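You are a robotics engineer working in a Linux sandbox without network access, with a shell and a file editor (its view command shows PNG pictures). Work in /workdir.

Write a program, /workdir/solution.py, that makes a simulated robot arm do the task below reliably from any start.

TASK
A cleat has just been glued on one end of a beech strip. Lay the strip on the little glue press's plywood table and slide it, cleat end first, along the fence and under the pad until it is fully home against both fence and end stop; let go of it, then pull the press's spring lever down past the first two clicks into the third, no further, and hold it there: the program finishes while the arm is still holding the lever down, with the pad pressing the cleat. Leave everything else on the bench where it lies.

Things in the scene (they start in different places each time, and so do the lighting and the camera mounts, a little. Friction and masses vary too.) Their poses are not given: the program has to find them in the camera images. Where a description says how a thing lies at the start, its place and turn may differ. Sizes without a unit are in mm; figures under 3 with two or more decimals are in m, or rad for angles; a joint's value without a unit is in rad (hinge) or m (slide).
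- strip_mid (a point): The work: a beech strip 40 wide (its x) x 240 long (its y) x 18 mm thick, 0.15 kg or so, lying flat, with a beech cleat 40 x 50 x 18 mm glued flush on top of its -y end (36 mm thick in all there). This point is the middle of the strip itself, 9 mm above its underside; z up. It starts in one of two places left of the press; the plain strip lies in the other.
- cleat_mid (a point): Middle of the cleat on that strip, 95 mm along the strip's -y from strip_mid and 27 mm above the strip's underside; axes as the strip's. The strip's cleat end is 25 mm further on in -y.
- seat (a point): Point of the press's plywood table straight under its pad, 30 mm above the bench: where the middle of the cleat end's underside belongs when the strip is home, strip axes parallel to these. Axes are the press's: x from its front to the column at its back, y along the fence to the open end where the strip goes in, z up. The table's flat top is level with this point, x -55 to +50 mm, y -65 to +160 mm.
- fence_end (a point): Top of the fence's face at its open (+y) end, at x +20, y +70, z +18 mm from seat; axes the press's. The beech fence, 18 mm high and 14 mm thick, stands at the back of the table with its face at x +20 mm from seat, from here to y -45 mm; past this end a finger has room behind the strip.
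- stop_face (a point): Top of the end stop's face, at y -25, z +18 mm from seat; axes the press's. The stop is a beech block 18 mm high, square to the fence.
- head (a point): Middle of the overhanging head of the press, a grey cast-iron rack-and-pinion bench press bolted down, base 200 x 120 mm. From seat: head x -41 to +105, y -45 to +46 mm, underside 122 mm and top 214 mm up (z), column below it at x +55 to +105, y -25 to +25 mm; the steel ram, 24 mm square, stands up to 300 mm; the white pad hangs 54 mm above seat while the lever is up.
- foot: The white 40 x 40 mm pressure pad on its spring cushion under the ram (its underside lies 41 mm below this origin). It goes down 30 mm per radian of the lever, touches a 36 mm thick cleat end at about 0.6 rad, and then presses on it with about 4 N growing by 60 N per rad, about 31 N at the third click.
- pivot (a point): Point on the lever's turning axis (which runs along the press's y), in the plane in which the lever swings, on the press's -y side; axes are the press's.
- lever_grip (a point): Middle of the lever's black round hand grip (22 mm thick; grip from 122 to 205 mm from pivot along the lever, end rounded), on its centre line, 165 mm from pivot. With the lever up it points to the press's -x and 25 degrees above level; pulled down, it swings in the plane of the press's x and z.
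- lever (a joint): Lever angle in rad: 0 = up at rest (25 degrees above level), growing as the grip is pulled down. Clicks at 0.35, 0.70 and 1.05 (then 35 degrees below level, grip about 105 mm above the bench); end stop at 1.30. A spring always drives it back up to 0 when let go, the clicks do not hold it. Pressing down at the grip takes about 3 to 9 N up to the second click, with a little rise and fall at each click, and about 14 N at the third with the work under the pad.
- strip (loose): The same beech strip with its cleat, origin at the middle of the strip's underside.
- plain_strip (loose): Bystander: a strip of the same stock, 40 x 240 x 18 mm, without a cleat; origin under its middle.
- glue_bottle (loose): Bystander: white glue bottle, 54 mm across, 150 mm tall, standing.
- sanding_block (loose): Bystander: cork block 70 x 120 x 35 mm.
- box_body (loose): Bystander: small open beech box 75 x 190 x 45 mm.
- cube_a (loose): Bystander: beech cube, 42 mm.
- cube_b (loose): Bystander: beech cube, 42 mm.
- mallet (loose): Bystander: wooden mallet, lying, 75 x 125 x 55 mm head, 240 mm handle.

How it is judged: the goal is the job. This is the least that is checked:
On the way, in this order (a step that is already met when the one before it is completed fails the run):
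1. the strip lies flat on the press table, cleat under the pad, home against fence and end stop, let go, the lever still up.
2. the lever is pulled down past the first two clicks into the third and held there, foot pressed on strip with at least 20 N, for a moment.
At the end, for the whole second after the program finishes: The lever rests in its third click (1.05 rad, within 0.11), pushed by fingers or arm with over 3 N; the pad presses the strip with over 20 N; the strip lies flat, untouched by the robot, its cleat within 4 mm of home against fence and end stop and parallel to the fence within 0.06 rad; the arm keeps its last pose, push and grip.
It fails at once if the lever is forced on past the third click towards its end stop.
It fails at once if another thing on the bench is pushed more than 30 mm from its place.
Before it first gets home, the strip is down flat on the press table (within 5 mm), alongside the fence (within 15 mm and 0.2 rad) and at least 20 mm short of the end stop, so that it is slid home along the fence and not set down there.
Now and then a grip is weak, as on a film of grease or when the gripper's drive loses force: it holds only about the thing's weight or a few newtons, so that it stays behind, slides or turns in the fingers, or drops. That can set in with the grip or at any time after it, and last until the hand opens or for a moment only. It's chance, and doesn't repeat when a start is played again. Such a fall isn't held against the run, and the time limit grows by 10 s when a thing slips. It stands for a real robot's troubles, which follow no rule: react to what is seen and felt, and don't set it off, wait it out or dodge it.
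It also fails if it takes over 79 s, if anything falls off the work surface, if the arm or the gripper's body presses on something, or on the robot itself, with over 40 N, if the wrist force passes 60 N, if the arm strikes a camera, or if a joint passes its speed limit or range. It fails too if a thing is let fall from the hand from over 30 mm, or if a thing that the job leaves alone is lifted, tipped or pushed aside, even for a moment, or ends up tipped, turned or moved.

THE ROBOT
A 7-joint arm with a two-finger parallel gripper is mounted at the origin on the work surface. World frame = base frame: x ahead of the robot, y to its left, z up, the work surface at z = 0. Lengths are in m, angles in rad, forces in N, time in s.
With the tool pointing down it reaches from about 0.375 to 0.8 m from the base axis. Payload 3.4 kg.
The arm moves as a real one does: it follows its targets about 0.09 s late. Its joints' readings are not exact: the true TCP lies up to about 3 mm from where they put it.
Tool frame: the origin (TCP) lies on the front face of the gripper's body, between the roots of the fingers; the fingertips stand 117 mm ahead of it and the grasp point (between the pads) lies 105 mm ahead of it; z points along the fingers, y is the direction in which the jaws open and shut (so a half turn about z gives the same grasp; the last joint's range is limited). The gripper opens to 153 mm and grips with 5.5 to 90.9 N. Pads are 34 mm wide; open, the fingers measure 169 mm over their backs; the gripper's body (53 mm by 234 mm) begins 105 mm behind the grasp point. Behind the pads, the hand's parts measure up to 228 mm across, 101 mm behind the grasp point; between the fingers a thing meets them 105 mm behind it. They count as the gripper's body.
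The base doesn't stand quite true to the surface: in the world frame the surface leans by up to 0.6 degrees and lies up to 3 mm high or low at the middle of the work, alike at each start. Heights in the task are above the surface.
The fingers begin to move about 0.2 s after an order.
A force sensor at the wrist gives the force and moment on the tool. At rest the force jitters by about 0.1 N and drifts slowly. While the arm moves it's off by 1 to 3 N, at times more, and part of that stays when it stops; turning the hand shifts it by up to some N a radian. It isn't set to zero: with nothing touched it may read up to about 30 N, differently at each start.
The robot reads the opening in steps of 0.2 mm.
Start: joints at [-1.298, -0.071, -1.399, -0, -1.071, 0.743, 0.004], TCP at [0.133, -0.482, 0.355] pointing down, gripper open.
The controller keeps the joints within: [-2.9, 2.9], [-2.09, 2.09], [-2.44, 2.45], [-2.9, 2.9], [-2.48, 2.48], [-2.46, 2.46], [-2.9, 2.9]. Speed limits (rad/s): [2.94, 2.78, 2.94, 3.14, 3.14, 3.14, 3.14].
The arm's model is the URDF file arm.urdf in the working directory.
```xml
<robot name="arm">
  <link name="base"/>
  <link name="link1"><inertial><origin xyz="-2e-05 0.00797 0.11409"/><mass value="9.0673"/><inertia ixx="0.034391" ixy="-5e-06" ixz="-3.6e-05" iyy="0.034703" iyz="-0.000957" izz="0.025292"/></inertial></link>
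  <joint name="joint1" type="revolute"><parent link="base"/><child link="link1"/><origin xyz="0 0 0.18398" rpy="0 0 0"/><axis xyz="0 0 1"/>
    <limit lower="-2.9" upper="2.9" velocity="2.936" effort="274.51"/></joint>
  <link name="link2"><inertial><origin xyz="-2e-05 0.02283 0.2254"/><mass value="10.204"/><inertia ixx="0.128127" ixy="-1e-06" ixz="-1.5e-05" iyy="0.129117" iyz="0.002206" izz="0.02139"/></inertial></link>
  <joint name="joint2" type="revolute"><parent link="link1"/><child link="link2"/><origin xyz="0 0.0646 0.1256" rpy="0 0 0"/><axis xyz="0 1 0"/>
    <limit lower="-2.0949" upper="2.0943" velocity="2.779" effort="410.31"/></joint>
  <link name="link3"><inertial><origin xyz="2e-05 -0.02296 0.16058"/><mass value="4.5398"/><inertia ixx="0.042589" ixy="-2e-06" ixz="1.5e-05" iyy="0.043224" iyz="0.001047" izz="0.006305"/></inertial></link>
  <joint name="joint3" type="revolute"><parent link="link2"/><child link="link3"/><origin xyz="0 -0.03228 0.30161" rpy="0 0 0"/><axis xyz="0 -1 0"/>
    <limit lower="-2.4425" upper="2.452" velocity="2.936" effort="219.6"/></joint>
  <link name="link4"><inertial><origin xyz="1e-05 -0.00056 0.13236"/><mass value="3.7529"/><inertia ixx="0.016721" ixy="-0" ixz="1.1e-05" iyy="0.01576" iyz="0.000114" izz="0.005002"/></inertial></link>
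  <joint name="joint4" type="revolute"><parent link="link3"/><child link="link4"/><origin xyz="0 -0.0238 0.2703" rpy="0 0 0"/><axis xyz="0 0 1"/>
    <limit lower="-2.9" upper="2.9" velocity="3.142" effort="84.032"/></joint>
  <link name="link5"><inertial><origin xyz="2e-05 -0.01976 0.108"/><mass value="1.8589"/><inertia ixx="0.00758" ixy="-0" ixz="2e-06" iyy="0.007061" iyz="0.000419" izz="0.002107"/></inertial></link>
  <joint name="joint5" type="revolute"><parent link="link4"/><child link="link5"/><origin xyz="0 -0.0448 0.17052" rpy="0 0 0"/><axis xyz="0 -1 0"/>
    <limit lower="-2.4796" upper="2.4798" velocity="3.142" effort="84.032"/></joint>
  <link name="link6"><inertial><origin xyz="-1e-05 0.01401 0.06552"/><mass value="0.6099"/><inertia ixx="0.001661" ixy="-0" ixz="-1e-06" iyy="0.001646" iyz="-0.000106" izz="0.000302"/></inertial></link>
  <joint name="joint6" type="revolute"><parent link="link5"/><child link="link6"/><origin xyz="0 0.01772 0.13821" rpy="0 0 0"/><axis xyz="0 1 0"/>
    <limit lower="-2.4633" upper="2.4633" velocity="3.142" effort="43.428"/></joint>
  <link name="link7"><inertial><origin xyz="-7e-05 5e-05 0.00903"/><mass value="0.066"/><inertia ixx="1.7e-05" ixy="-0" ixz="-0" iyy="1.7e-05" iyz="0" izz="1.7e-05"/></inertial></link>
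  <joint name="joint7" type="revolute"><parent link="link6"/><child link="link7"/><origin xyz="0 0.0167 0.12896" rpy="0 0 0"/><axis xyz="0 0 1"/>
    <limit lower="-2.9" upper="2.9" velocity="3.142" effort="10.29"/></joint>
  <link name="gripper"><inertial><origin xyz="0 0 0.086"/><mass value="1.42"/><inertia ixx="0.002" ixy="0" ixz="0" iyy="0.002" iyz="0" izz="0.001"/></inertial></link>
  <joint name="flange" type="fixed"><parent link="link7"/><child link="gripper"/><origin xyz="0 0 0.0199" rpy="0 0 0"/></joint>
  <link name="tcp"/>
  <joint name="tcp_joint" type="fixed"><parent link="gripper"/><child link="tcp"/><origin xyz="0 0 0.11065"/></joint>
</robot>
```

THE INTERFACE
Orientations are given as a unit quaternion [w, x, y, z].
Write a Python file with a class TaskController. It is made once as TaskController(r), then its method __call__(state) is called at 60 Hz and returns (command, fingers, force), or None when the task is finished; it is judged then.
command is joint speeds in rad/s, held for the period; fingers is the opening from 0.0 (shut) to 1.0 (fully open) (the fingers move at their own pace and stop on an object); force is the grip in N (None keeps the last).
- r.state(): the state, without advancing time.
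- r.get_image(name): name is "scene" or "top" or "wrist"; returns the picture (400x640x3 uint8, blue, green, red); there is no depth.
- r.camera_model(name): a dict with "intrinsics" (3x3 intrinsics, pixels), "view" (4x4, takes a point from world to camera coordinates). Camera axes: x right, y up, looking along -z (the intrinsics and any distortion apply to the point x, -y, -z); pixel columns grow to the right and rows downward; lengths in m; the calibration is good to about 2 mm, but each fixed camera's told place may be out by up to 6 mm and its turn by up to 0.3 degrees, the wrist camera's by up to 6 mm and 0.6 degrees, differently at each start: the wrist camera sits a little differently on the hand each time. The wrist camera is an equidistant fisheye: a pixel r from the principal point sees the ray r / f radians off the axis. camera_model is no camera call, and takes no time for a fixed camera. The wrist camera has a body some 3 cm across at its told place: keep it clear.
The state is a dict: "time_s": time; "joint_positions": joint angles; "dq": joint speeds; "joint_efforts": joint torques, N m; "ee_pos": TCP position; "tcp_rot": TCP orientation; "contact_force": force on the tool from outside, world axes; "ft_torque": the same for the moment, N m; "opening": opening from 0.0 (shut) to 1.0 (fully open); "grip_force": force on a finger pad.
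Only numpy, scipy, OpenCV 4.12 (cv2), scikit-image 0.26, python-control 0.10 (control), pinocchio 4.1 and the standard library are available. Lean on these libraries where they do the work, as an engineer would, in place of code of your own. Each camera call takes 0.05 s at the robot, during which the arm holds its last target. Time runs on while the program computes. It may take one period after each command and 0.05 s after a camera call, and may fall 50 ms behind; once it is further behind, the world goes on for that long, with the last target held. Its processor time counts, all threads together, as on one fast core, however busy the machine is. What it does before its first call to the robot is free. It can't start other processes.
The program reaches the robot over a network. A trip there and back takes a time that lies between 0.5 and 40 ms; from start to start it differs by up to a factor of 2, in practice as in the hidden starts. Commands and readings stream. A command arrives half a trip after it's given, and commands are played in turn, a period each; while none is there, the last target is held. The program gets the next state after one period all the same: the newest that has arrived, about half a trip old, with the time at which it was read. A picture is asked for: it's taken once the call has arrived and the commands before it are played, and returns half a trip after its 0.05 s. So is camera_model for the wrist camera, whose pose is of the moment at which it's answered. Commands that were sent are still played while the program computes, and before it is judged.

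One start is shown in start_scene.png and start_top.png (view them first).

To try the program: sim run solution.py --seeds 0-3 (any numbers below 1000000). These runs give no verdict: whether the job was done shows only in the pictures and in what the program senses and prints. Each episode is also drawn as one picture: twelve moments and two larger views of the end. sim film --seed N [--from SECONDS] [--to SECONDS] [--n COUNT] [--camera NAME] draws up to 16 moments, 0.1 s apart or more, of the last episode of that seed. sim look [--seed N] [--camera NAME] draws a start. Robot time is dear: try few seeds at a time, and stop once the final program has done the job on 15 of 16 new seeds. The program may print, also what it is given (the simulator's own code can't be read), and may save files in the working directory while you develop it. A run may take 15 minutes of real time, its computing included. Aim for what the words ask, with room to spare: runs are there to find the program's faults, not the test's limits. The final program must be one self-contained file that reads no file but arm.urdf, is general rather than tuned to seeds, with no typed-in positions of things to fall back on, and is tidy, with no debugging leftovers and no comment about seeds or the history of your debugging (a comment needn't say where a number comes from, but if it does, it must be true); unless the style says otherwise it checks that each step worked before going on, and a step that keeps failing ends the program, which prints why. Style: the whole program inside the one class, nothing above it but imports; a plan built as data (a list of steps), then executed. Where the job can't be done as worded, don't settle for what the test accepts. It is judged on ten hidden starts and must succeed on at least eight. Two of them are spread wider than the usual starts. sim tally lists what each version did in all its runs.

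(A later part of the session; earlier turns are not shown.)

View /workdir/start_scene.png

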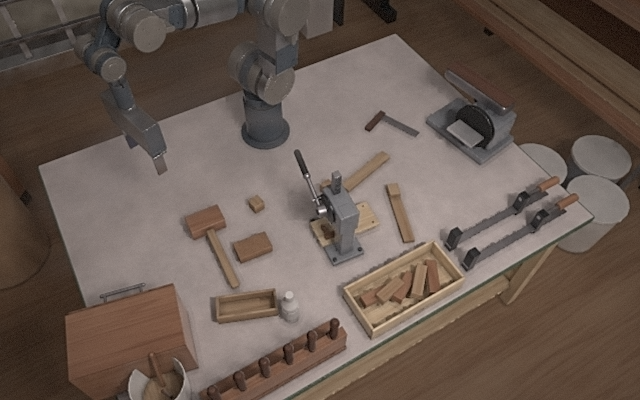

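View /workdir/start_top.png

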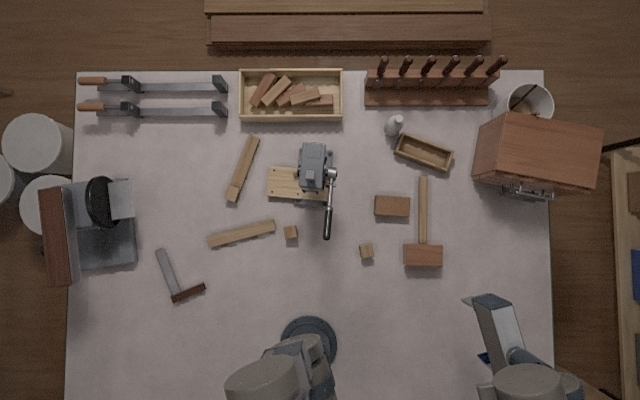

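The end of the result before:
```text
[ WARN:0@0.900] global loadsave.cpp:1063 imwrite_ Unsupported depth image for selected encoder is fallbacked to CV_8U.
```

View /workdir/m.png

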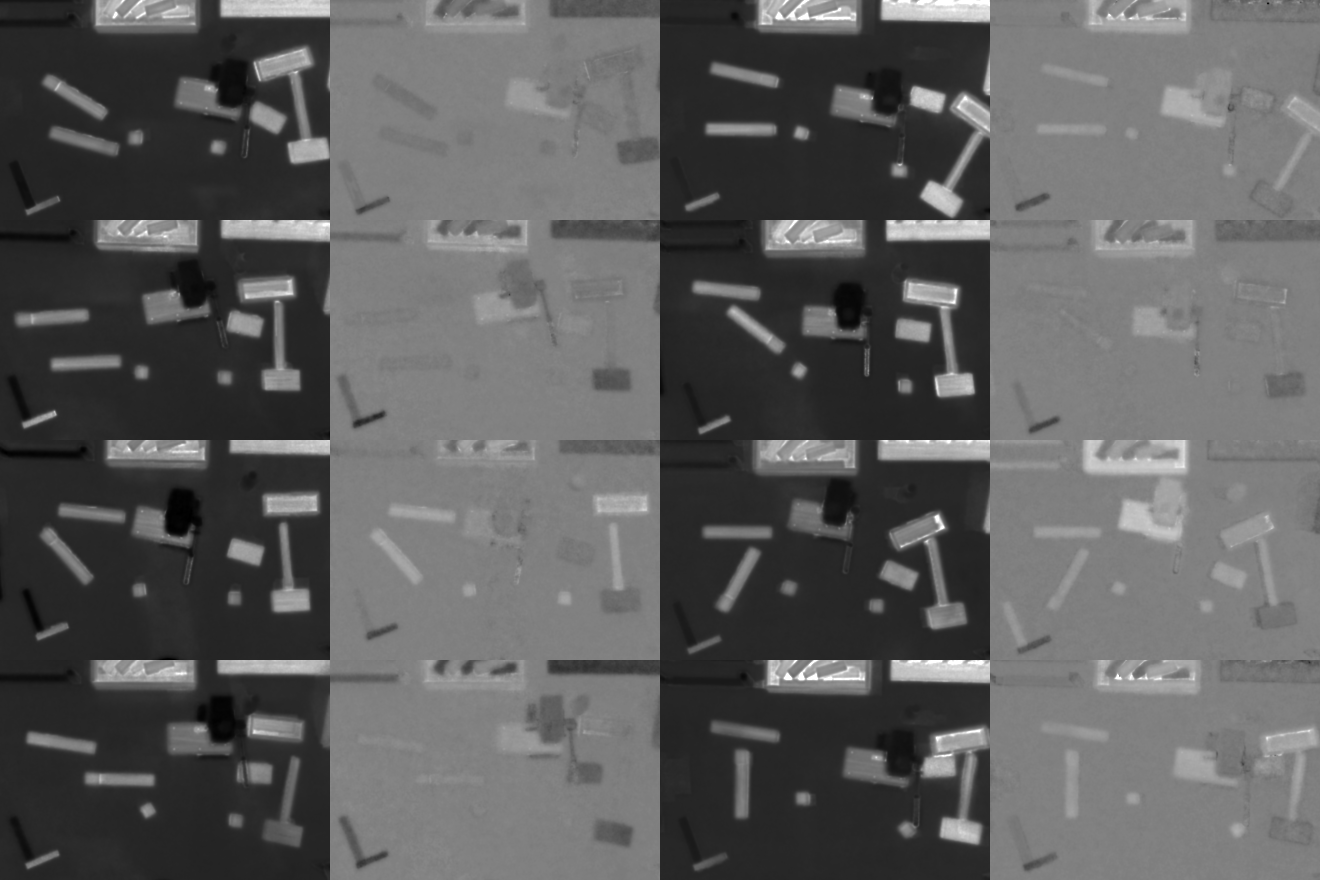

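```bash
cd /workdir; cat > dev/core.py <<'E'
import cv2
import numpy as np
import pinocchio as pin
from scipy.spatial.transform import Rotation


class Core:
    DT = 1 / 60
    GRASP = 0.105
    POSTURE = np.array([0.0, 0.0, -1.4, 0.0, -1.07, 0.7, 0.0])
    AREA = (0.20, 0.90, -0.40, 0.70)
    CELL = 0.004

    def __init__(self, r):
        cv2.setNumThreads(1)
        self.r = r
        self.model = pin.buildModelFromUrdf("arm.urdf")
        self.data = self.model.createData()
        self.tcp = self.model.getFrameId("tcp")
        self.q = None
        self.fingers, self.force = 1.0, 40.0
        self.job = self.run()

    def __call__(self, state):
        self.state = state
        if self.q is None:
            self.q = np.array(state["joint_positions"], float)
            T = self.fk(self.q)
            self.pose = np.r_[T[:3, 3], np.arctan2(T[1, 0], T[0, 0]) % (2 * np.pi), 0, 0]
        speeds = next(self.job, None)
        return None if speeds is None else (speeds, self.fingers, self.force)

    def fk(self, q):
        pin.framesForwardKinematics(self.model, self.data, q)
        T = self.data.oMf[self.tcp].homogeneous.copy()
        T[:3, 3] += self.GRASP * T[:3, 2]
        return T

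    @staticmethod
    def hand_frame(pose):
        T = np.eye(4)
        T[:3, :3] = Rotation.from_euler("ZYX", [pose[3], pose[4], np.pi + pose[5]]).as_matrix()
        T[:3, 3] = pose[:3]
        return T

    def ik_step(self, q, goal, relax):
        for k in range(2):
            T = self.fk(q)
            J = pin.computeFrameJacobian(self.model, self.data, q, self.tcp, pin.LOCAL_WORLD_ALIGNED).copy()
            J[:3] -= pin.skew(self.GRASP * T[:3, 2]) @ J[3:]
            err = np.r_[goal[:3, 3] - T[:3, 3], pin.log3(goal[:3, :3] @ T[:3, :3].T)]
            inv = J.T @ np.linalg.inv(J @ J.T + 1e-5 * np.eye(6))
            pull = (self.POSTURE - q) * np.array([0, 1, 1, 1, 1, 1, 0]) * (relax if k == 0 else 0)
            q = q + inv @ err + pull - inv @ (J @ pull)
        return q

    def track(self, pose, relax=0.0):
        q = self.ik_step(self.q, self.hand_frame(pose), relax)
        speeds = np.clip((q - self.q) / self.DT, -2.4, 2.4)
        self.q = self.q + speeds * self.DT
        self.pose = np.array(pose, float)
        return speeds

    def wait(self, t):
        for _ in range(round(t / self.DT)):
            yield np.zeros(7)

    def move(self, goal, speed=0.35):
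        start = self.pose.copy(); goal = np.array(goal, float)
        d = goal - start
        dist = np.linalg.norm(d[:3])
        T = max(1.5 * dist / speed, np.abs(d[3:]).max() / 1.0, 0.3, np.sqrt(6 * dist / 1.5))
        n = int(T / self.DT) + 1
        for i in range(1, n + 1):
            u = i / n
            yield self.track(start + d * u ** 3 * (10 - 15 * u + 6 * u * u), 0.03 * np.sin(np.pi * u) ** 2)

    def snap(self, name):
        cam = self.r.camera_model(name)
        return dict(image=self.r.get_image(name), K=np.array(cam["intrinsics"]), view=np.array(cam["view"]), fisheye=name == "wrist")

    @staticmethod
    def project(shot, pts):
        c = (pts @ shot["view"][:3, :3].T + shot["view"][:3, 3]) * [1, -1, -1]
        if shot["fisheye"]:
            rho = np.hypot(c[..., 0], c[..., 1]) + 1e-12
            scale = np.arctan2(rho, c[..., 2]) / rho
        else:
            scale = 1 / c[..., 2]
        K = shot["K"]
        return c[..., :2] * scale[..., None] * [K[0, 0], K[1, 1]] + K[:2, 2]

    @staticmethod
    def warmth(image):
        L = np.log(cv2.GaussianBlur(image.astype(np.float32), (0, 0), 0.8) + 4)
        return L[..., 2] - L[..., 0]

    def plan_view(self, shot, channel, z):
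        x0, x1, y0, y1 = self.AREA
        X, Y = np.meshgrid(np.arange(x0, x1, self.CELL), np.arange(y0, y1, self.CELL), indexing="ij")
        uv = self.project(shot, np.dstack([X, Y, np.full_like(X, z)])).astype(np.float32)
        return cv2.remap(channel, uv, None, cv2.INTER_LINEAR, borderMode=cv2.BORDER_REPLICATE)

    def match(self, layers, yaws):
        g = np.arange(-50, 51) * self.CELL
        X, Y = np.meshgrid(g, g, indexing="ij")
        scores = []
        for yaw in yaws:
            x, y = X * np.cos(yaw) + Y * np.sin(yaw), Y * np.cos(yaw) - X * np.sin(yaw)
            total = 0
            for plan, patches in layers:
                kernel = np.zeros(X.shape, np.float32)
                for x0, x1, y0, y1, w in patches:
                    inside = (x >= x0) & (x <= x1) & (y >= y0) & (y <= y1)
                    kernel[inside] += w / inside.sum()
                total = total + cv2.filter2D(plan, -1, kernel, borderType=cv2.BORDER_REPLICATE)
            scores.append(total)
        return np.array(scores)

    def peak(self, scores, yaws):
        k, i, j = np.unravel_index(scores.argmax(), scores.shape)
        return np.array([self.AREA[0] + i * self.CELL, self.AREA[2] + j * self.CELL, yaws[k]]), scores[k, i, j]

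    def coarse(self, shot):
        warm = self.warmth(shot["image"])
        warm = warm - np.median(self.plan_view(shot, warm, 0))
        wood = np.clip(warm / 0.2, 0, 1)
        yaws = np.arange(-0.7, 0.71, 0.04)
        sc = self.match([(self.plan_view(shot, wood, 0.03), [(-.055, .05, .07, .16, 1), (-.055, -.035, .07, .16, .3), (.03, .05, .07, .16, .3), (-.055, .05, .14, .16, .3),
                    (-.055,-.04,-.06,.07,.2),(-.08, -.06, -.06, .16, -.5), (.055, .075, .07, .16, -.4), (-.055, .05, .165, .185, -.4)]),
                    (self.plan_view(shot, np.clip(warm / 0.2, -.5, 1), 0.244), [(-.041, .105, -.045, .046, -1)])], yaws)
        press, ps = self.peak(sc, yaws)
        yaws = np.arange(0, np.pi, np.pi / 48)
        sc = self.match([(self.plan_view(shot, wood, 0.018), [(-.02, .02, -.12, .12, 1), (-.04, -.025, -.12, .12, -.5), (.025, .04, -.12, .12, -.5), (-.02, .02, .125, .14, -.1), (-.02, .02, -.14, -.125, -.1)])], yaws)
        x0, x1, y0, y1 = self.AREA
        X, Y = np.meshgrid(np.arange(x0, x1, self.CELL), np.arange(y0, y1, self.CELL), indexing="ij")
        sc[:, Y < press[1] + .1] = -1
        strips = []
        for _ in range(3):
            s, v = self.peak(sc, yaws)
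            strips.append((s, v))
            dx, dy = X - s[0], Y - s[1]
            sc[:, (abs(dx * np.cos(s[2]) + dy * np.sin(s[2])) < .035) & (abs(dy * np.cos(s[2]) - dx * np.sin(s[2])) < .14)] = -1
        return press, ps, strips
E
cat > dev/c1.py <<'E'
import sys; sys.path.insert(0,'dev')
from core import *
import time
np.set_printoptions(precision=3,suppress=True)
K=np.array([[369.972,0,320.7377],[0,369.972,193.8323],[0,0,1]])
V=np.array([[-0.0073,-1,0.0037,-0.0535],[0.9981,-0.0071,0.0608,-0.5325],[-0.0608,0.0041,0.9981,-1.2767],[0,0,0,1]])
Core.run=lambda s:None
c=Core(None); out=[]
for i in range(1,31):
    im=cv2.imread(f'pics/look_{i}.png'); sh=dict(image=im,K=K,view=V,fisheye=False)
    t=time.time(); p,ps,st=c.coarse(sh)
    print(i-1,p,round(ps,2),[(s,round(float(v),2)) for s,v in st],round(time.time()-t,2))
    def rect(p,b,z,col):
        R=np.array([[np.cos(p[2]),-np.sin(p[2])],[np.sin(p[2]),np.cos(p[2])]])
        P=np.array([[b[0],b[2]],[b[1],b[2]],[b[1],b[3]],[b[0],b[3]]])@R.T+p[:2]
        cv2.polylines(im,[np.int32(c.project(sh,np.c_[P,[z]*4])*16)],True,col,1,cv2.LINE_AA,4)
    rect(p,(-.055,.05,-.065,.16),.03,(0,255,0))
    for s,v in st[:2]: rect(s,(-.02,.02,-.12,.12),.018,(255,0,0))
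    out.append(im[100:290,150:420])
cv2.imwrite('m.png',np.vstack([np.hstack(out[i:i+5]) for i in range(0,30,5)]))
E
python3 dev/c1.py
```

View /workdir/m.png

```text
0 [ 0.548 -0.204 -0.18 ] 2.15 [(array([0.408, 0.28 , 2.88 ]), 0.83), (array([0.56 , 0.312, 2.618]), 0.76), (array([0.472, 0.176, 2.553]), 0.33)] 1.0
1 [0.6   0.016 0.18 ] 2.04 [(array([0.436, 0.256, 3.011]), 0.79), (array([0.528, 0.368, 0.196]), 0.77), (array([0.384, 0.132, 2.422]), 0.31)] 0.8
2 [ 0.52  -0.188 -0.18 ] 2.01 [(array([0.448, 0.292, 0.   ]), 0.85), (array([0.636, 0.28 , 2.945]), 0.81), (array([0.44 , 0.148, 3.011]), 0.45)] 0.84
3 [ 0.644 -0.188  0.02 ] 2.11 [(array([0.456, 0.256, 0.   ]), 0.81), (array([0.604, 0.256, 0.72 ]), 0.73), (array([0.248, 0.328, 0.393]), 0.34)] 0.86
4 [ 0.584 -0.136 -0.18 ] 2.08 [(array([0.4 , 0.24, 2.88]), 0.81), (array([0.568, 0.212, 1.047]), 0.74), (array([0.836, 0.696, 0.065]), 0.47)] 0.85
5 [ 0.628 -0.116 -0.1  ] 2.09 [(array([0.372, 0.336, 3.076]), 0.84), (array([0.576, 0.34 , 3.011]), 0.82), (array([ 0.6  , -0.016,  3.076]), 0.34)] 0.85
6 [ 0.544 -0.188 -0.18 ] 1.98 [(array([0.4 , 0.28, 2.88]), 0.81), (array([0.58 , 0.332, 0.72 ]), 0.74), (array([0.392, 0.136, 0.327]), 0.31)] 0.86
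7 [ 0.58  -0.116 -0.14 ] 2.02 [(array([0.428, 0.288, 3.076]), 0.77), (array([0.58 , 0.308, 0.589]), 0.71), (array([0.856, 0.696, 3.076]), 0.43)] 0.66
8 [ 0.612 -0.092  0.14 ] 2.17 [(array([0.4  , 0.276, 0.065]), 0.82), (array([0.56 , 0.392, 0.065]), 0.74), (array([0.384, 0.132, 2.88 ]), 0.38)] 0.66
9 [ 0.548 -0.08   0.14 ] 2.09 [(array([0.584, 0.272, 2.553]), 0.84), (array([0.52 , 0.36 , 2.291]), 0.79), (array([0.468, 0.068, 1.44 ]), 0.32)] 0.61
10 [ 0.62  -0.076 -0.22 ] 1.98 [(array([0.484, 0.276, 0.065]), 0.83), (array([0.62 , 0.316, 0.654]), 0.78), (array([0.604, 0.024, 2.88 ]), 0.32)] 0.59
11 [ 0.54  -0.088 -0.06 ] 2.14 [(array([0.652, 0.344, 3.011]), 0.74), (array([0.516, 0.24 , 2.487]), 0.73), (array([0.816, 0.696, 3.076]), 0.46)] 0.57
12 [ 0.572  0.028 -0.14 ] 1.88 [(array([0.448, 0.276, 0.196]), 0.81), (array([0.64 , 0.316, 1.571]), 0.7), (array([0.544, 0.128, 2.945]), 0.37)] 0.59
13 [ 0.576 -0.052 -0.06 ] 1.94 [(array([0.348, 0.164, 3.011]), 0.83), (array([0.528, 0.34 , 1.374]), 0.78), (array([0.548, 0.048, 2.945]), 0.34)] 0.57
14 [ 0.612 -0.1    0.14 ] 1.99 [(array([0.652, 0.304, 2.749]), 0.82), (array([0.512, 0.224, 0.131]), 0.79), (array([0.248, 0.376, 0.524]), 0.34)] 0.56
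15 [ 0.552 -0.132 -0.18 ] 1.92 [(array([0.636, 0.268, 0.065]), 0.82), (array([0.424, 0.336, 1.833]), 0.78), (array([0.856, 0.696, 3.076]), 0.42)] 0.56
16 [ 0.604 -0.032  0.1  ] 1.92 [(array([0.392, 0.264, 0.131]), 0.83), (array([0.52 , 0.38 , 2.618]), 0.83), (array([0.8  , 0.696, 0.   ]), 0.46)] 0.56
17 [ 0.596 -0.124 -0.06 ] 2.0 [(array([0.612, 0.28 , 0.262]), 0.82), (array([0.396, 0.272, 0.458]), 0.79), (array([0.868, 0.696, 0.065]), 0.35)] 0.56
18 [ 0.588 -0.056 -0.18 ] 2.19 [(array([0.496, 0.34 , 2.291]), 0.83), (array([0.644, 0.256, 3.011]), 0.8), (array([0.632, 0.116, 0.   ]), 0.37)] 0.57
19 [ 0.612 -0.044 -0.18 ] 1.88 [(array([0.576, 0.304, 0.   ]), 0.82), (array([0.412, 0.3  , 1.047]), 0.77), (array([0.596, 0.056, 2.945]), 0.34)] 0.57
20 [ 0.624 -0.176  0.02 ] 2.15 [(array([0.48 , 0.156, 0.   ]), 0.81), (array([0.612, 0.364, 2.945]), 0.81), (array([ 0.592, -0.076,  3.076]), 0.28)] 0.56
21 [ 0.568  0.044 -0.1  ] 1.74 [(array([0.648, 0.372, 0.262]), 0.81), (array([0.46 , 0.348, 2.291]), 0.8), (array([0.54 , 0.144, 2.945]), 0.34)] 0.56
22 [ 0.536 -0.084  0.1  ] 2.12 [(array([0.632, 0.3  , 2.945]), 0.81), (array([0.532, 0.32 , 0.065]), 0.79), (array([0.46 , 0.056, 1.636]), 0.34)] 0.66
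23 [ 0.568 -0.104 -0.14 ] 2.08 [(array([0.424, 0.304, 2.814]), 0.81), (array([0.616, 0.26 , 2.225]), 0.78), (array([0.392, 0.164, 3.011]), 0.39)] 0.61
24 [ 0.52  -0.232 -0.14 ] 2.02 [(array([0.468, 0.288, 1.571]), 0.8), (array([0.648, 0.276, 3.011]), 0.77), (array([0.852, 0.696, 3.076]), 0.42)] 0.65
25 [ 0.648 -0.188 -0.02 ] 1.96 [(array([0.42 , 0.208, 0.262]), 0.8), (array([0.56 , 0.376, 2.16 ]), 0.73), (array([0.428, 0.064, 2.945]), 0.32)] 0.84
26 [ 0.636 -0.12   0.02 ] 1.94 [(array([0.404, 0.212, 1.44 ]), 0.81), (array([0.592, 0.264, 2.88 ]), 0.8), (array([0.86 , 0.696, 3.076]), 0.39)] 0.64
27 [ 0.628 -0.048 -0.06 ] 2.0 [(array([0.316, 0.244, 0.   ]), 0.8), (array([0.52 , 0.256, 0.458]), 0.78), (array([0.2  , 0.428, 1.571]), 0.33)] 0.67
28 [ 0.588 -0.112 -0.18 ] 2.09 [(array([0.388, 0.26 , 0.393]), 0.82), (array([0.484, 0.344, 0.196]), 0.79), (array([0.828, 0.696, 3.076]), 0.43)] 0.7
29 [ 0.596 -0.108 -0.06 ] 1.95 [(array([0.46 , 0.272, 2.945]), 0.81), (array([0.352, 0.156, 0.131]), 0.73), (array([0.36 , 0.012, 0.   ]), 0.39)] 0.76
```

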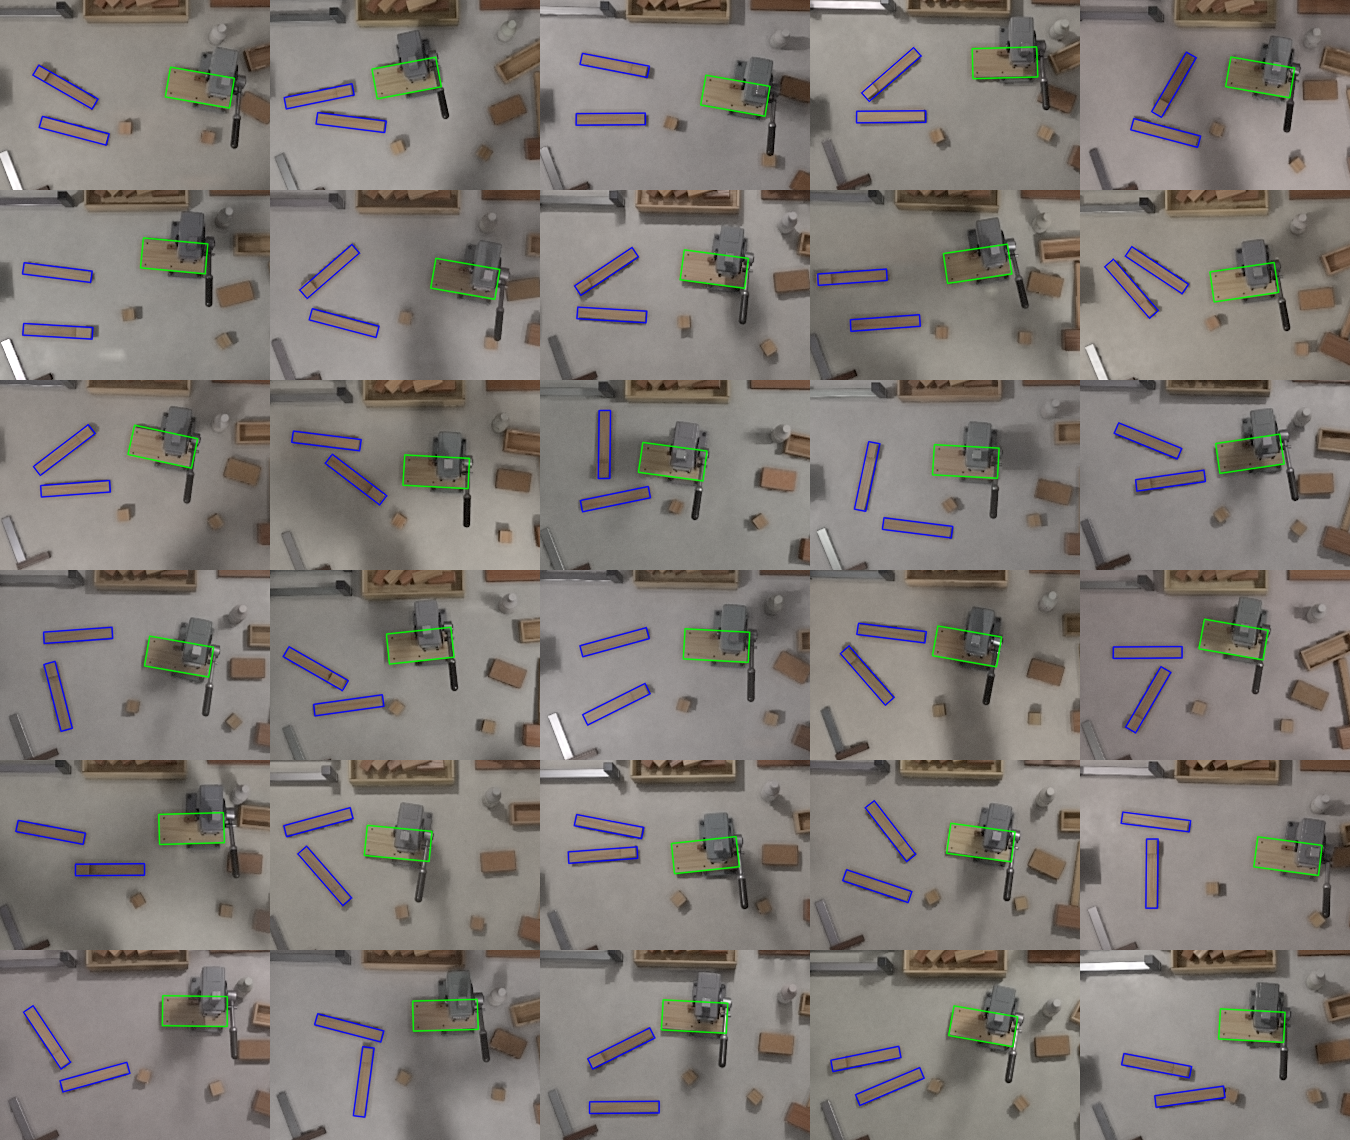

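```bash
cd /workdir; cat > dev/p1.py <<'E'
import sys; sys.path.insert(0,'dev')
from core import *
import pickle
np.set_printoptions(precision=4,suppress=True,linewidth=170)
class TaskController(Core):
    def run(s):
        D={}
        D['top']=s.snap('top'); D['scene']=s.snap('scene')
        p,_,st=s.coarse(D['top']); D['press']=p; D['strips']=st
        R=Rotation.from_euler('z',p[2]).as_matrix()
        P=lambda x,y,z: R@[x,y,z]+[p[0],p[1],.03]
        def shot(n):
            yield from s.wait(.35)
            D[n]=s.snap('wrist'); D[n]['hand']=s.fk(np.array(s.state['joint_positions']))
            print(n,round(s.state['time_s'],2),s.q,(s.state['joint_positions']-s.q)*1000,s.state['contact_force'])
        yield from s.move(np.r_[.3,-.4,.38,s.pose[3:]])
        yield from s.move(np.r_[P(-.13,-.08,.33),np.pi/2+p[2],0,0]); yield from shot('lever')
        yield from s.move(np.r_[P(-.15,-.03,.35),np.pi+p[2],0,0]); yield from shot('front')
        yield from s.move(np.r_[P(-.02,.14,.35),1.5*np.pi+p[2],0,0]); yield from shot('high')
        yield from s.move(np.r_[P(-.02,.11,.13),1.5*np.pi+p[2],0,0]); yield from shot('table')
        s.fingers=.45
        yield from s.move(np.r_[P(-.0,.11,.025),1.5*np.pi+p[2],0,0]); yield from shot('low')
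        f0=s.state['contact_force'].copy(); n=0
        for i in range(300):
            f=s.state['contact_force']-f0
            if f[2]>5 or n: n+=1
            if i%12==0 or n: print(i,round(s.pose[2]*1e3,2),round(s.fk(np.array(s.state['joint_positions']))[2,3]*1e3,2),f)
            if n>16: break
            yield s.track(s.pose-[0,0,0 if n else .008*s.DT,0,0,0])
        yield from s.move(np.r_[P(-.02,.13,.2),1.5*np.pi+p[2],0,0])
        c=(st[0][0]+st[1][0])/2
        s.fingers=1
        yield from s.move(np.r_[c[0],c[1],.22,np.pi,0,0]); yield from shot('strips')
        yield from s.move(np.r_[c[0],c[1],.22,1.5*np.pi,0,0]); yield from shot('strips2')
        s.fingers=0
        yield from s.wait(1.5); yield from shot('shut')
        pickle.dump(D,open(f'data/p1_{int(p[0]*1000)}.pkl','wb'))
E
time sim run dev/p1.py --seeds 0-1; ls data pics | tail -50
```

```text
seed 0: ran (19.47 s, 0.17 s of it while the program computed)
  peaks (forces smoothed over 0.04 s; joint_speed as a share of its limit): {'wrist_N': 14.99, 'joint_speed': 0.76}
  printed:
    lever 2.46 [-0.565  -0.0701 -1.1732  0.     -1.1269  0.9115  1.1858] [-2.8538 -0.7745  0.1402  0.1303 -0.0346  0.4057 -0.0208] [ 5.7316  3.8772 -8.7078]
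    front 4.44 [-0.4778 -0.1502 -1.1958 -0.     -1.181   0.9149 -0.2978] [-0.0706 -0.0105  0.9614 -0.0621  0.2621 -0.1942 -0.0141] [-4.5136  2.2091 -8.6932]
    high 6.43 [-0.1094  0.1567 -0.9287 -0.     -1.0053  1.0509 -1.5002] [ 0.0675 -0.7846  0.7471 -0.3568 -0.0146  0.1147 -0.0912] [-3.1598 -8.0819 -8.6006]
    table 7.8 [-0.1633  0.1071 -1.4064 -0.     -0.9804  0.6477 -1.5541] [-0.4411 -0.5584  4.3647 -0.3108  0.2886  0.2444 -0.0309] [-2.7281 -7.6853 -8.4685]
    low 8.88 [-0.1639  0.2327 -1.4848 -0.     -0.8924  0.5317 -1.5547] [ 0.4427 -3.141   2.9119  0.093   0.3404  0.0048 -0.0406] [-3.104  -8.2569 -8.8646]
    0 55.0 58.31 [0. 0. 0.]
    12 53.4 56.73 [-0.1178  0.0317  0.8237]
    24 51.8 53.53 [0.071  0.2276 0.5675]
    36 50.2 51.59 [0.1866 0.0436 0.1645]
    48 48.6 49.94 [-0.2043 -0.1989  0.1519]
    60 47.0 48.28 [ 0.2157 -0.1098  0.5209]
    72 45.4 46.7 [0.0755 0.3672 0.4161]
    84 43.8 45.08 [0.057  0.0264 0.7142]
    96 42.2 43.51 [-0.0695  0.0997  0.5147]
    108 40.6 41.89 [-0.0134 -0.1567  0.652 ]
    120 39.0 40.29 [-0.0856  0.0513  0.3539]
    131 37.53 38.82 [-0.2933  0.0723  8.0119]
    132 37.53 38.85 [-1.5461  0.3528 12.1064]
    133 37.53 38.85 [-1.9007  0.3331 15.8802]
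    134 37.53 38.83 [-2.0273  0.4881 14.9898]
    135 37.53 38.79 [-1.9098  0.3874 15.0459]
    136 37.53 38.82 [-1.7861  0.5475 15.2269]
    137 37.53 38.83 [-1.7979  0.5553 15.022 ]
    138 37.53 38.78 [-1.7689  0.4647 15.3373]
    139 37.53 38.79 [-1.8378  0.5327 14.9433]
    140 37.53 38.84 [-1.9909  0.3255 15.2473]
    141 37.53 38.81 [-2.1256  0.5235 15.1105]
    142 37.53 38.82 [-1.9661  0.4813 15.0387]
    143 37.53 38.79 [-1.9922  0.5463 15.0283]
    144 37.53 38.82 [-2.0162  0.5824 15.159 ]
    145 37.53 38.81 [-1.8567  0.676  15.0477]
    146 37.53 38.81 [-2.0121  0.5827 15.1571]
    147 37.53 38.84 [-1.9531  0.2871 15.    ]
    strips 14.22 [ 0.5522  0.1302 -1.2649  0.     -0.9971  0.7494  0.5522] [-0.6361 -0.3888 -0.1365 -0.5572 -0.1161  0.058  -0.027 ] [-5.4761  1.3963 -8.3544]
    strips2 16.22 [ 0.5522  0.1301 -1.265  -0.     -0.9969  0.7495 -1.0186] [-0.2299 -0.39    0.8063 -0.1227  0.1421  0.0535 -0.0461] [-2.2506 -8.6575 -8.4241]
    shut 18.12 [ 0.5522  0.1301 -1.265  -0.     -0.9969  0.7495 -1.0186] [ 0.0577 -0.389   0.866  -0.1087  0.1879  0.1315 -0.0768] [-2.1394 -8.5577 -8.4366]
seed 1: ran (20.48 s, 0.17 s of it while the program computed)
  peaks (forces smoothed over 0.04 s; joint_speed as a share of its limit): {'wrist_N': 14.51, 'joint_speed': 0.69}
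  printed:
    lever 3.25 [-0.1391 -0.0419 -1.1484  0.     -1.1157  0.9193  1.2517] [-1.4043 -1.484   0.2603 -0.0143 -0.0799 -0.0974  0.0677] [ 0.5581 -4.7942 -2.2052]
    front 5.24 [-0.0491 -0.1164 -1.169  -0.     -1.1622  0.9268 -0.2291] [-0.0722 -0.0534  1.0329 -0.0601  0.3113  0.0214  0.0381] [ 1.8281  1.8516 -1.9605]
    high 7.22 [ 0.294   0.2227 -0.8652 -0.     -0.9636  1.0901 -1.4568] [ 0.0743 -0.8677  0.675  -0.0944 -0.0242 -0.0333 -0.0269] [-4.6807  3.2013 -2.2394]
    table 8.6 [ 0.2423  0.1674 -1.3462 -0.     -0.95    0.6779 -1.5085] [-0.4416 -0.6114  4.3664  0.0111  0.3209  0.1781 -0.0203] [-5.1391  3.8848 -2.2399]
    low 9.68 [ 0.2402  0.2922 -1.4196 -0.     -0.8675  0.5622 -1.5106] [ 0.1978 -3.2219  2.9187 -0.0379  0.3431 -0.1027  0.0279] [-4.6414  3.7242 -2.0384]
    0 55.0 58.45 [0. 0. 0.]
    12 53.4 56.85 [-0.2002 -0.0633 -0.0673]
    24 51.8 53.64 [-0.1226 -0.453   0.1044]
    36 50.2 51.62 [ 0.0578 -0.4661 -0.2246]
    48 48.6 50.03 [ 0.1005 -0.3272 -0.2181]
    60 47.0 48.34 [-0.0607 -0.4175 -0.1257]
    72 45.4 46.72 [-0.0451 -0.3909 -0.0678]
    84 43.8 45.13 [-0.0581 -0.1496 -0.0709]
    96 42.2 43.55 [-0.1801 -0.187  -0.101 ]
    108 40.6 41.94 [ 0.1065 -0.7826 -0.0199]
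    120 39.0 40.34 [-0.0537 -0.5789 -0.3766]
    132 37.4 38.75 [ 0.0038 -0.6918 -0.0594]
    134 37.13 38.51 [-0.0218 -0.8109  8.9384]
    135 37.13 38.49 [-1.4234 -1.0086 11.6772]
    136 37.13 38.47 [-1.5353 -1.1443 14.5898]
    137 37.13 38.47 [-1.7778 -0.9268 14.06  ]
    138 37.13 38.46 [-1.555  -0.9678 14.2951]
    139 37.13 38.41 [-1.8405 -0.9732 14.2113]
    140 37.13 38.5 [-1.744  -1.2279 14.1261]
    141 37.13 38.44 [-1.8349 -1.1364 14.2518]
    142 37.13 38.46 [-1.9625 -0.8666 14.1171]
    143 37.13 38.47 [-1.9472 -0.9787 14.3424]
    144 37.13 38.45 [-2.1034 -1.0336 14.209 ]
    145 37.13 38.49 [-2.0133 -0.8802 14.1161]
    146 37.13 38.51 [-2.0232 -1.0459 14.1822]
    147 37.13 38.46 [-1.9342 -1.0069 14.1283]
    148 37.13 38.5 [-1.8663 -0.8092 13.9708]
    149 37.13 38.46 [-1.7573 -0.9061 14.2264]
    150 37.13 38.49 [-2.0208 -0.9807 14.22  ]
    strips 15.23 [ 0.6072  0.19   -1.2049  0.     -0.968   0.7787  0.6072] [ 0.26    0.3335  0.4612 -0.1717 -0.0764 -0.0284  0.0605] [ 2.1393  0.903  -1.9891]
    strips2 17.23 [ 0.6072  0.1899 -1.205  -0.     -0.9678  0.7789 -0.9636] [-0.0035 -0.4175  0.9743 -0.2102  0.1802 -0.027  -0.0042] [-4.2988  3.8185 -2.3095]
    shut 19.13 [ 0.6072  0.1899 -1.205  -0.     -0.9678  0.7789 -0.9636] [-0.0045 -0.3594  1.0095 -0.0284  0.1445 -0.0012  0.0371] [-4.0253  3.8792 -2.0888]
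seed 0 drawn, picture: /workdir/pics/film_3_0.png
seed 1 drawn, picture: /workdir/pics/film_3_1.png
2 run
data:
p0_scene.png
p0_top.png
p0_wrist.png
p1_548.pkl
p1_600.pkl

pics:
film_3_0.png
film_3_1.png
look_1.png
look_10.png
look_11.png
look_12.png
look_13.png
look_14.png
look_15.png
look_16.png
look_17.png
look_18.png
look_19.png
look_2.png
look_20.png
look_21.png
look_22.png
look_23.png
look_24.png
look_25.png
look_26.png
look_27.png
look_28.png
look_29.png
look_3.png
look_30.png
look_4.png
look_5.png
look_6.png
look_7.png
look_8.png
look_9.png

real	0m35.208s
user	0m0.070s
sys	0m0.008s
```

```bash
cd /workdir; python3 -c "
import cv2,numpy as np,pickle
for f in ('548','600'):
  D=pickle.load(open(f'data/p1_{f}.pkl','rb'))
  ims=[D[k]['image'] for k in ('lever','front','high','table','low','strips','strips2','shut')]
  cv2.imwrite(f'm{f}.png',np.vstack([np.hstack(ims[i:i+2]) for i in range(0,8,2)]))
  np.set_printoptions(precision=4,suppress=True)
  for k in ('lever','table','shut'): print(np.linalg.inv(D[k]['hand'])@np.linalg.inv(D[k]['view']), D[k]['K'])
"
```

View /workdir/m548.png

View /workdir/pics/film_3_0.png

```text
[[-0.0011 -0.9689 -0.2476 -0.0812]
 [-1.      0.0011  0.      0.0156]
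 [ 0.0002  0.2476 -0.9689 -0.1964]
 [ 0.      0.      0.      1.    ]] [[331.368    0.     322.2153]
 [  0.     331.368  195.225 ]
 [  0.       0.       1.    ]]
[[-0.0012 -0.9689 -0.2476 -0.0812]
 [-1.      0.0012  0.0001  0.0156]
 [ 0.0002  0.2476 -0.9689 -0.1964]
 [ 0.      0.      0.      1.    ]] [[331.368    0.     322.2153]
 [  0.     331.368  195.225 ]
 [  0.       0.       1.    ]]
[[-0.0011 -0.9689 -0.2476 -0.0811]
 [-1.      0.0011  0.      0.0156]
 [ 0.0002  0.2476 -0.9689 -0.1964]
 [ 0.      0.      0.      1.    ]] [[331.368    0.     322.2153]
 [  0.     331.368  195.225 ]
 [  0.       0.       1.    ]]
[[-0.0011 -0.9689 -0.2476 -0.0812]
 [-1.      0.0011  0.0001  0.0156]
 [ 0.0002  0.2476 -0.9689 -0.1964]
 [ 0.      0.      0.      1.    ]] [[331.368    0.     322.2153]
 [  0.     331.368  195.225 ]
 [  0.       0.       1.    ]]
[[-0.0011 -0.9689 -0.2476 -0.0811]
 [-1.      0.0012 -0.0001  0.0156]
 [ 0.0004  0.2476 -0.9689 -0.1963]
 [ 0.      0.      0.      1.    ]] [[331.368    0.     322.2153]
 [  0.     331.368  195.225 ]
 [  0.       0.       1.    ]]
[[-0.0012 -0.9689 -0.2476 -0.0811]
 [-1.      0.0012  0.0001  0.0156]
 [ 0.0002  0.2476 -0.9689 -0.1964]
 [ 0.      0.      0.      1.    ]] [[331.368    0.     322.2153]
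 [  0.     331.368  195.225 ]
 [  0.       0.       1.    ]]
```

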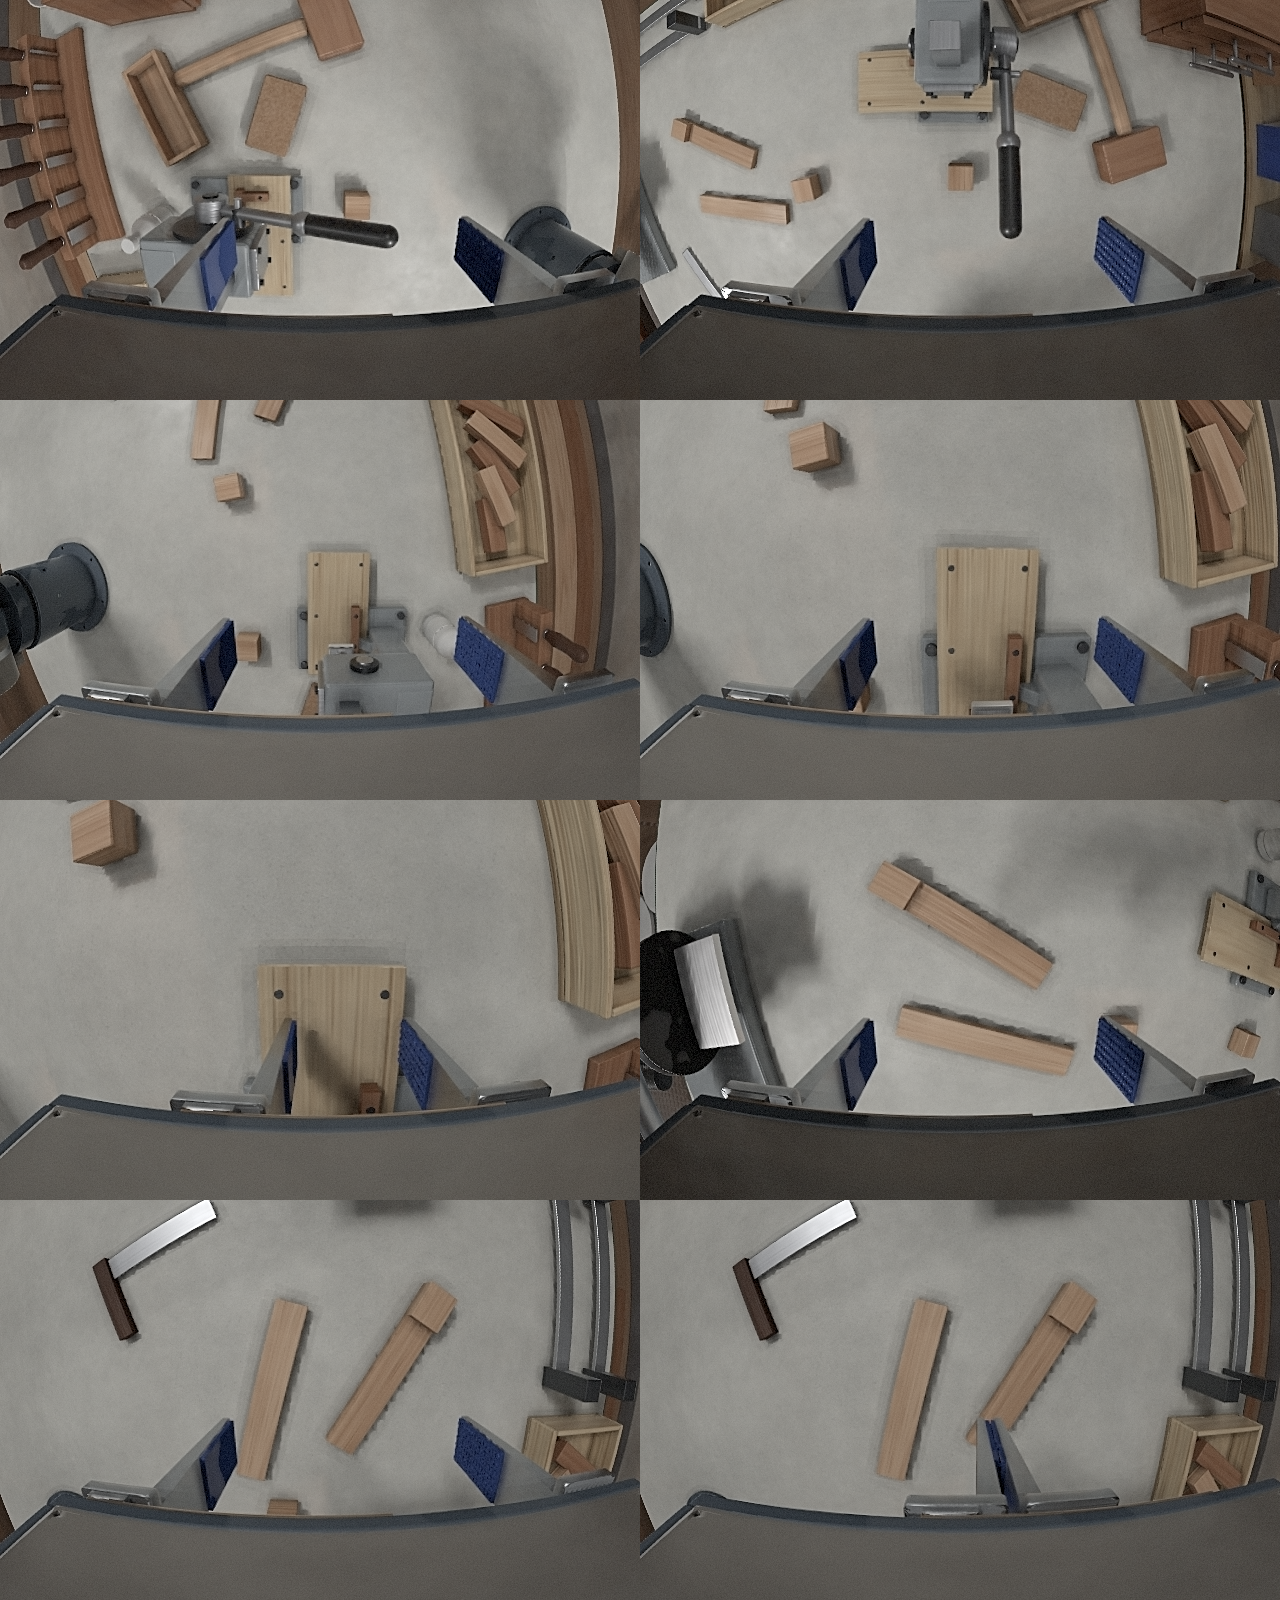

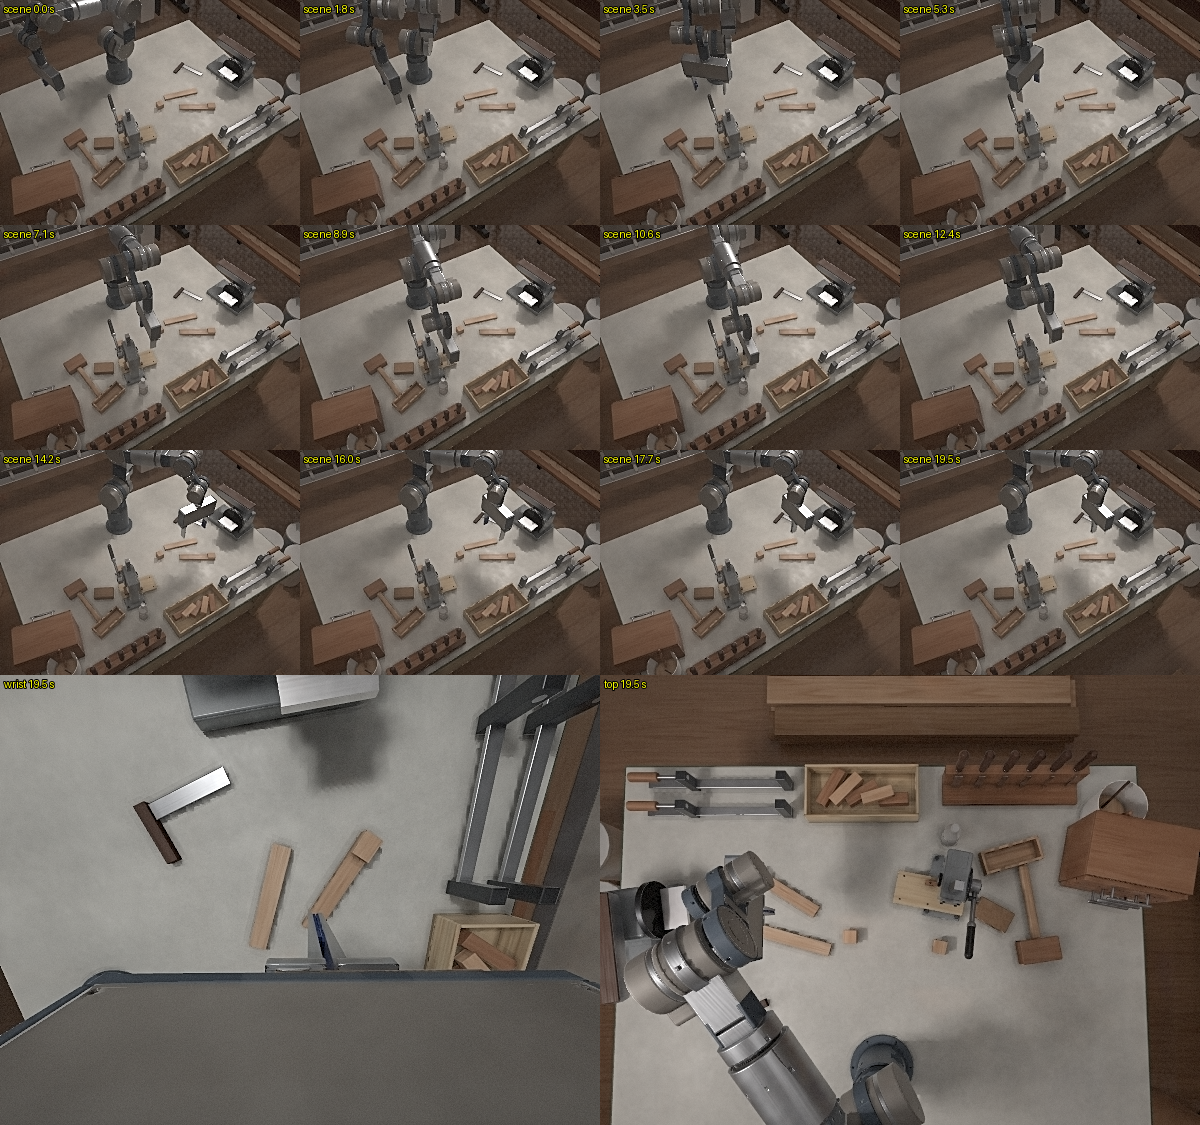

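```bash
cd /workdir; python3 -c "
import cv2,numpy as np,pickle
D=pickle.load(open('data/p1_600.pkl','rb'))
z=lambda im,x,y,w,h,f:cv2.resize(im[y:y+h,x:x+w],None,fx=f,fy=f,interpolation=cv2.INTER_CUBIC)
a=z(D['table']['image'],260,130,200,190,4); b=z(D['front']['image'],200,0,200,250,3.04); 
c=z(D['lever']['image'],130,150,300,170,2.667)[:,:800]; d=z(D['high']['image'],270,140,190,140,3.2)
H=lambda x,h:np.vstack([x,np.zeros((h-len(x),x.shape[1],3),np.uint8)])
cv2.imwrite('m.png',np.vstack([np.hstack([a,b]),np.hstack([H(c,460),H(d,460)])]))
im=D['strips']['image'].astype(int); print(im[150,200:215])
"
```

View /workdir/m.png

```text
[[118 132 146]
 [118 136 153]
 [116 137 157]
 [112 135 157]
 [112 135 157]
 [112 135 158]
 [113 136 159]
 [109 133 155]
 [114 137 160]
 [109 132 155]
 [110 134 156]
 [107 130 153]
 [110 133 156]
 [112 135 158]
 [112 135 158]]
```

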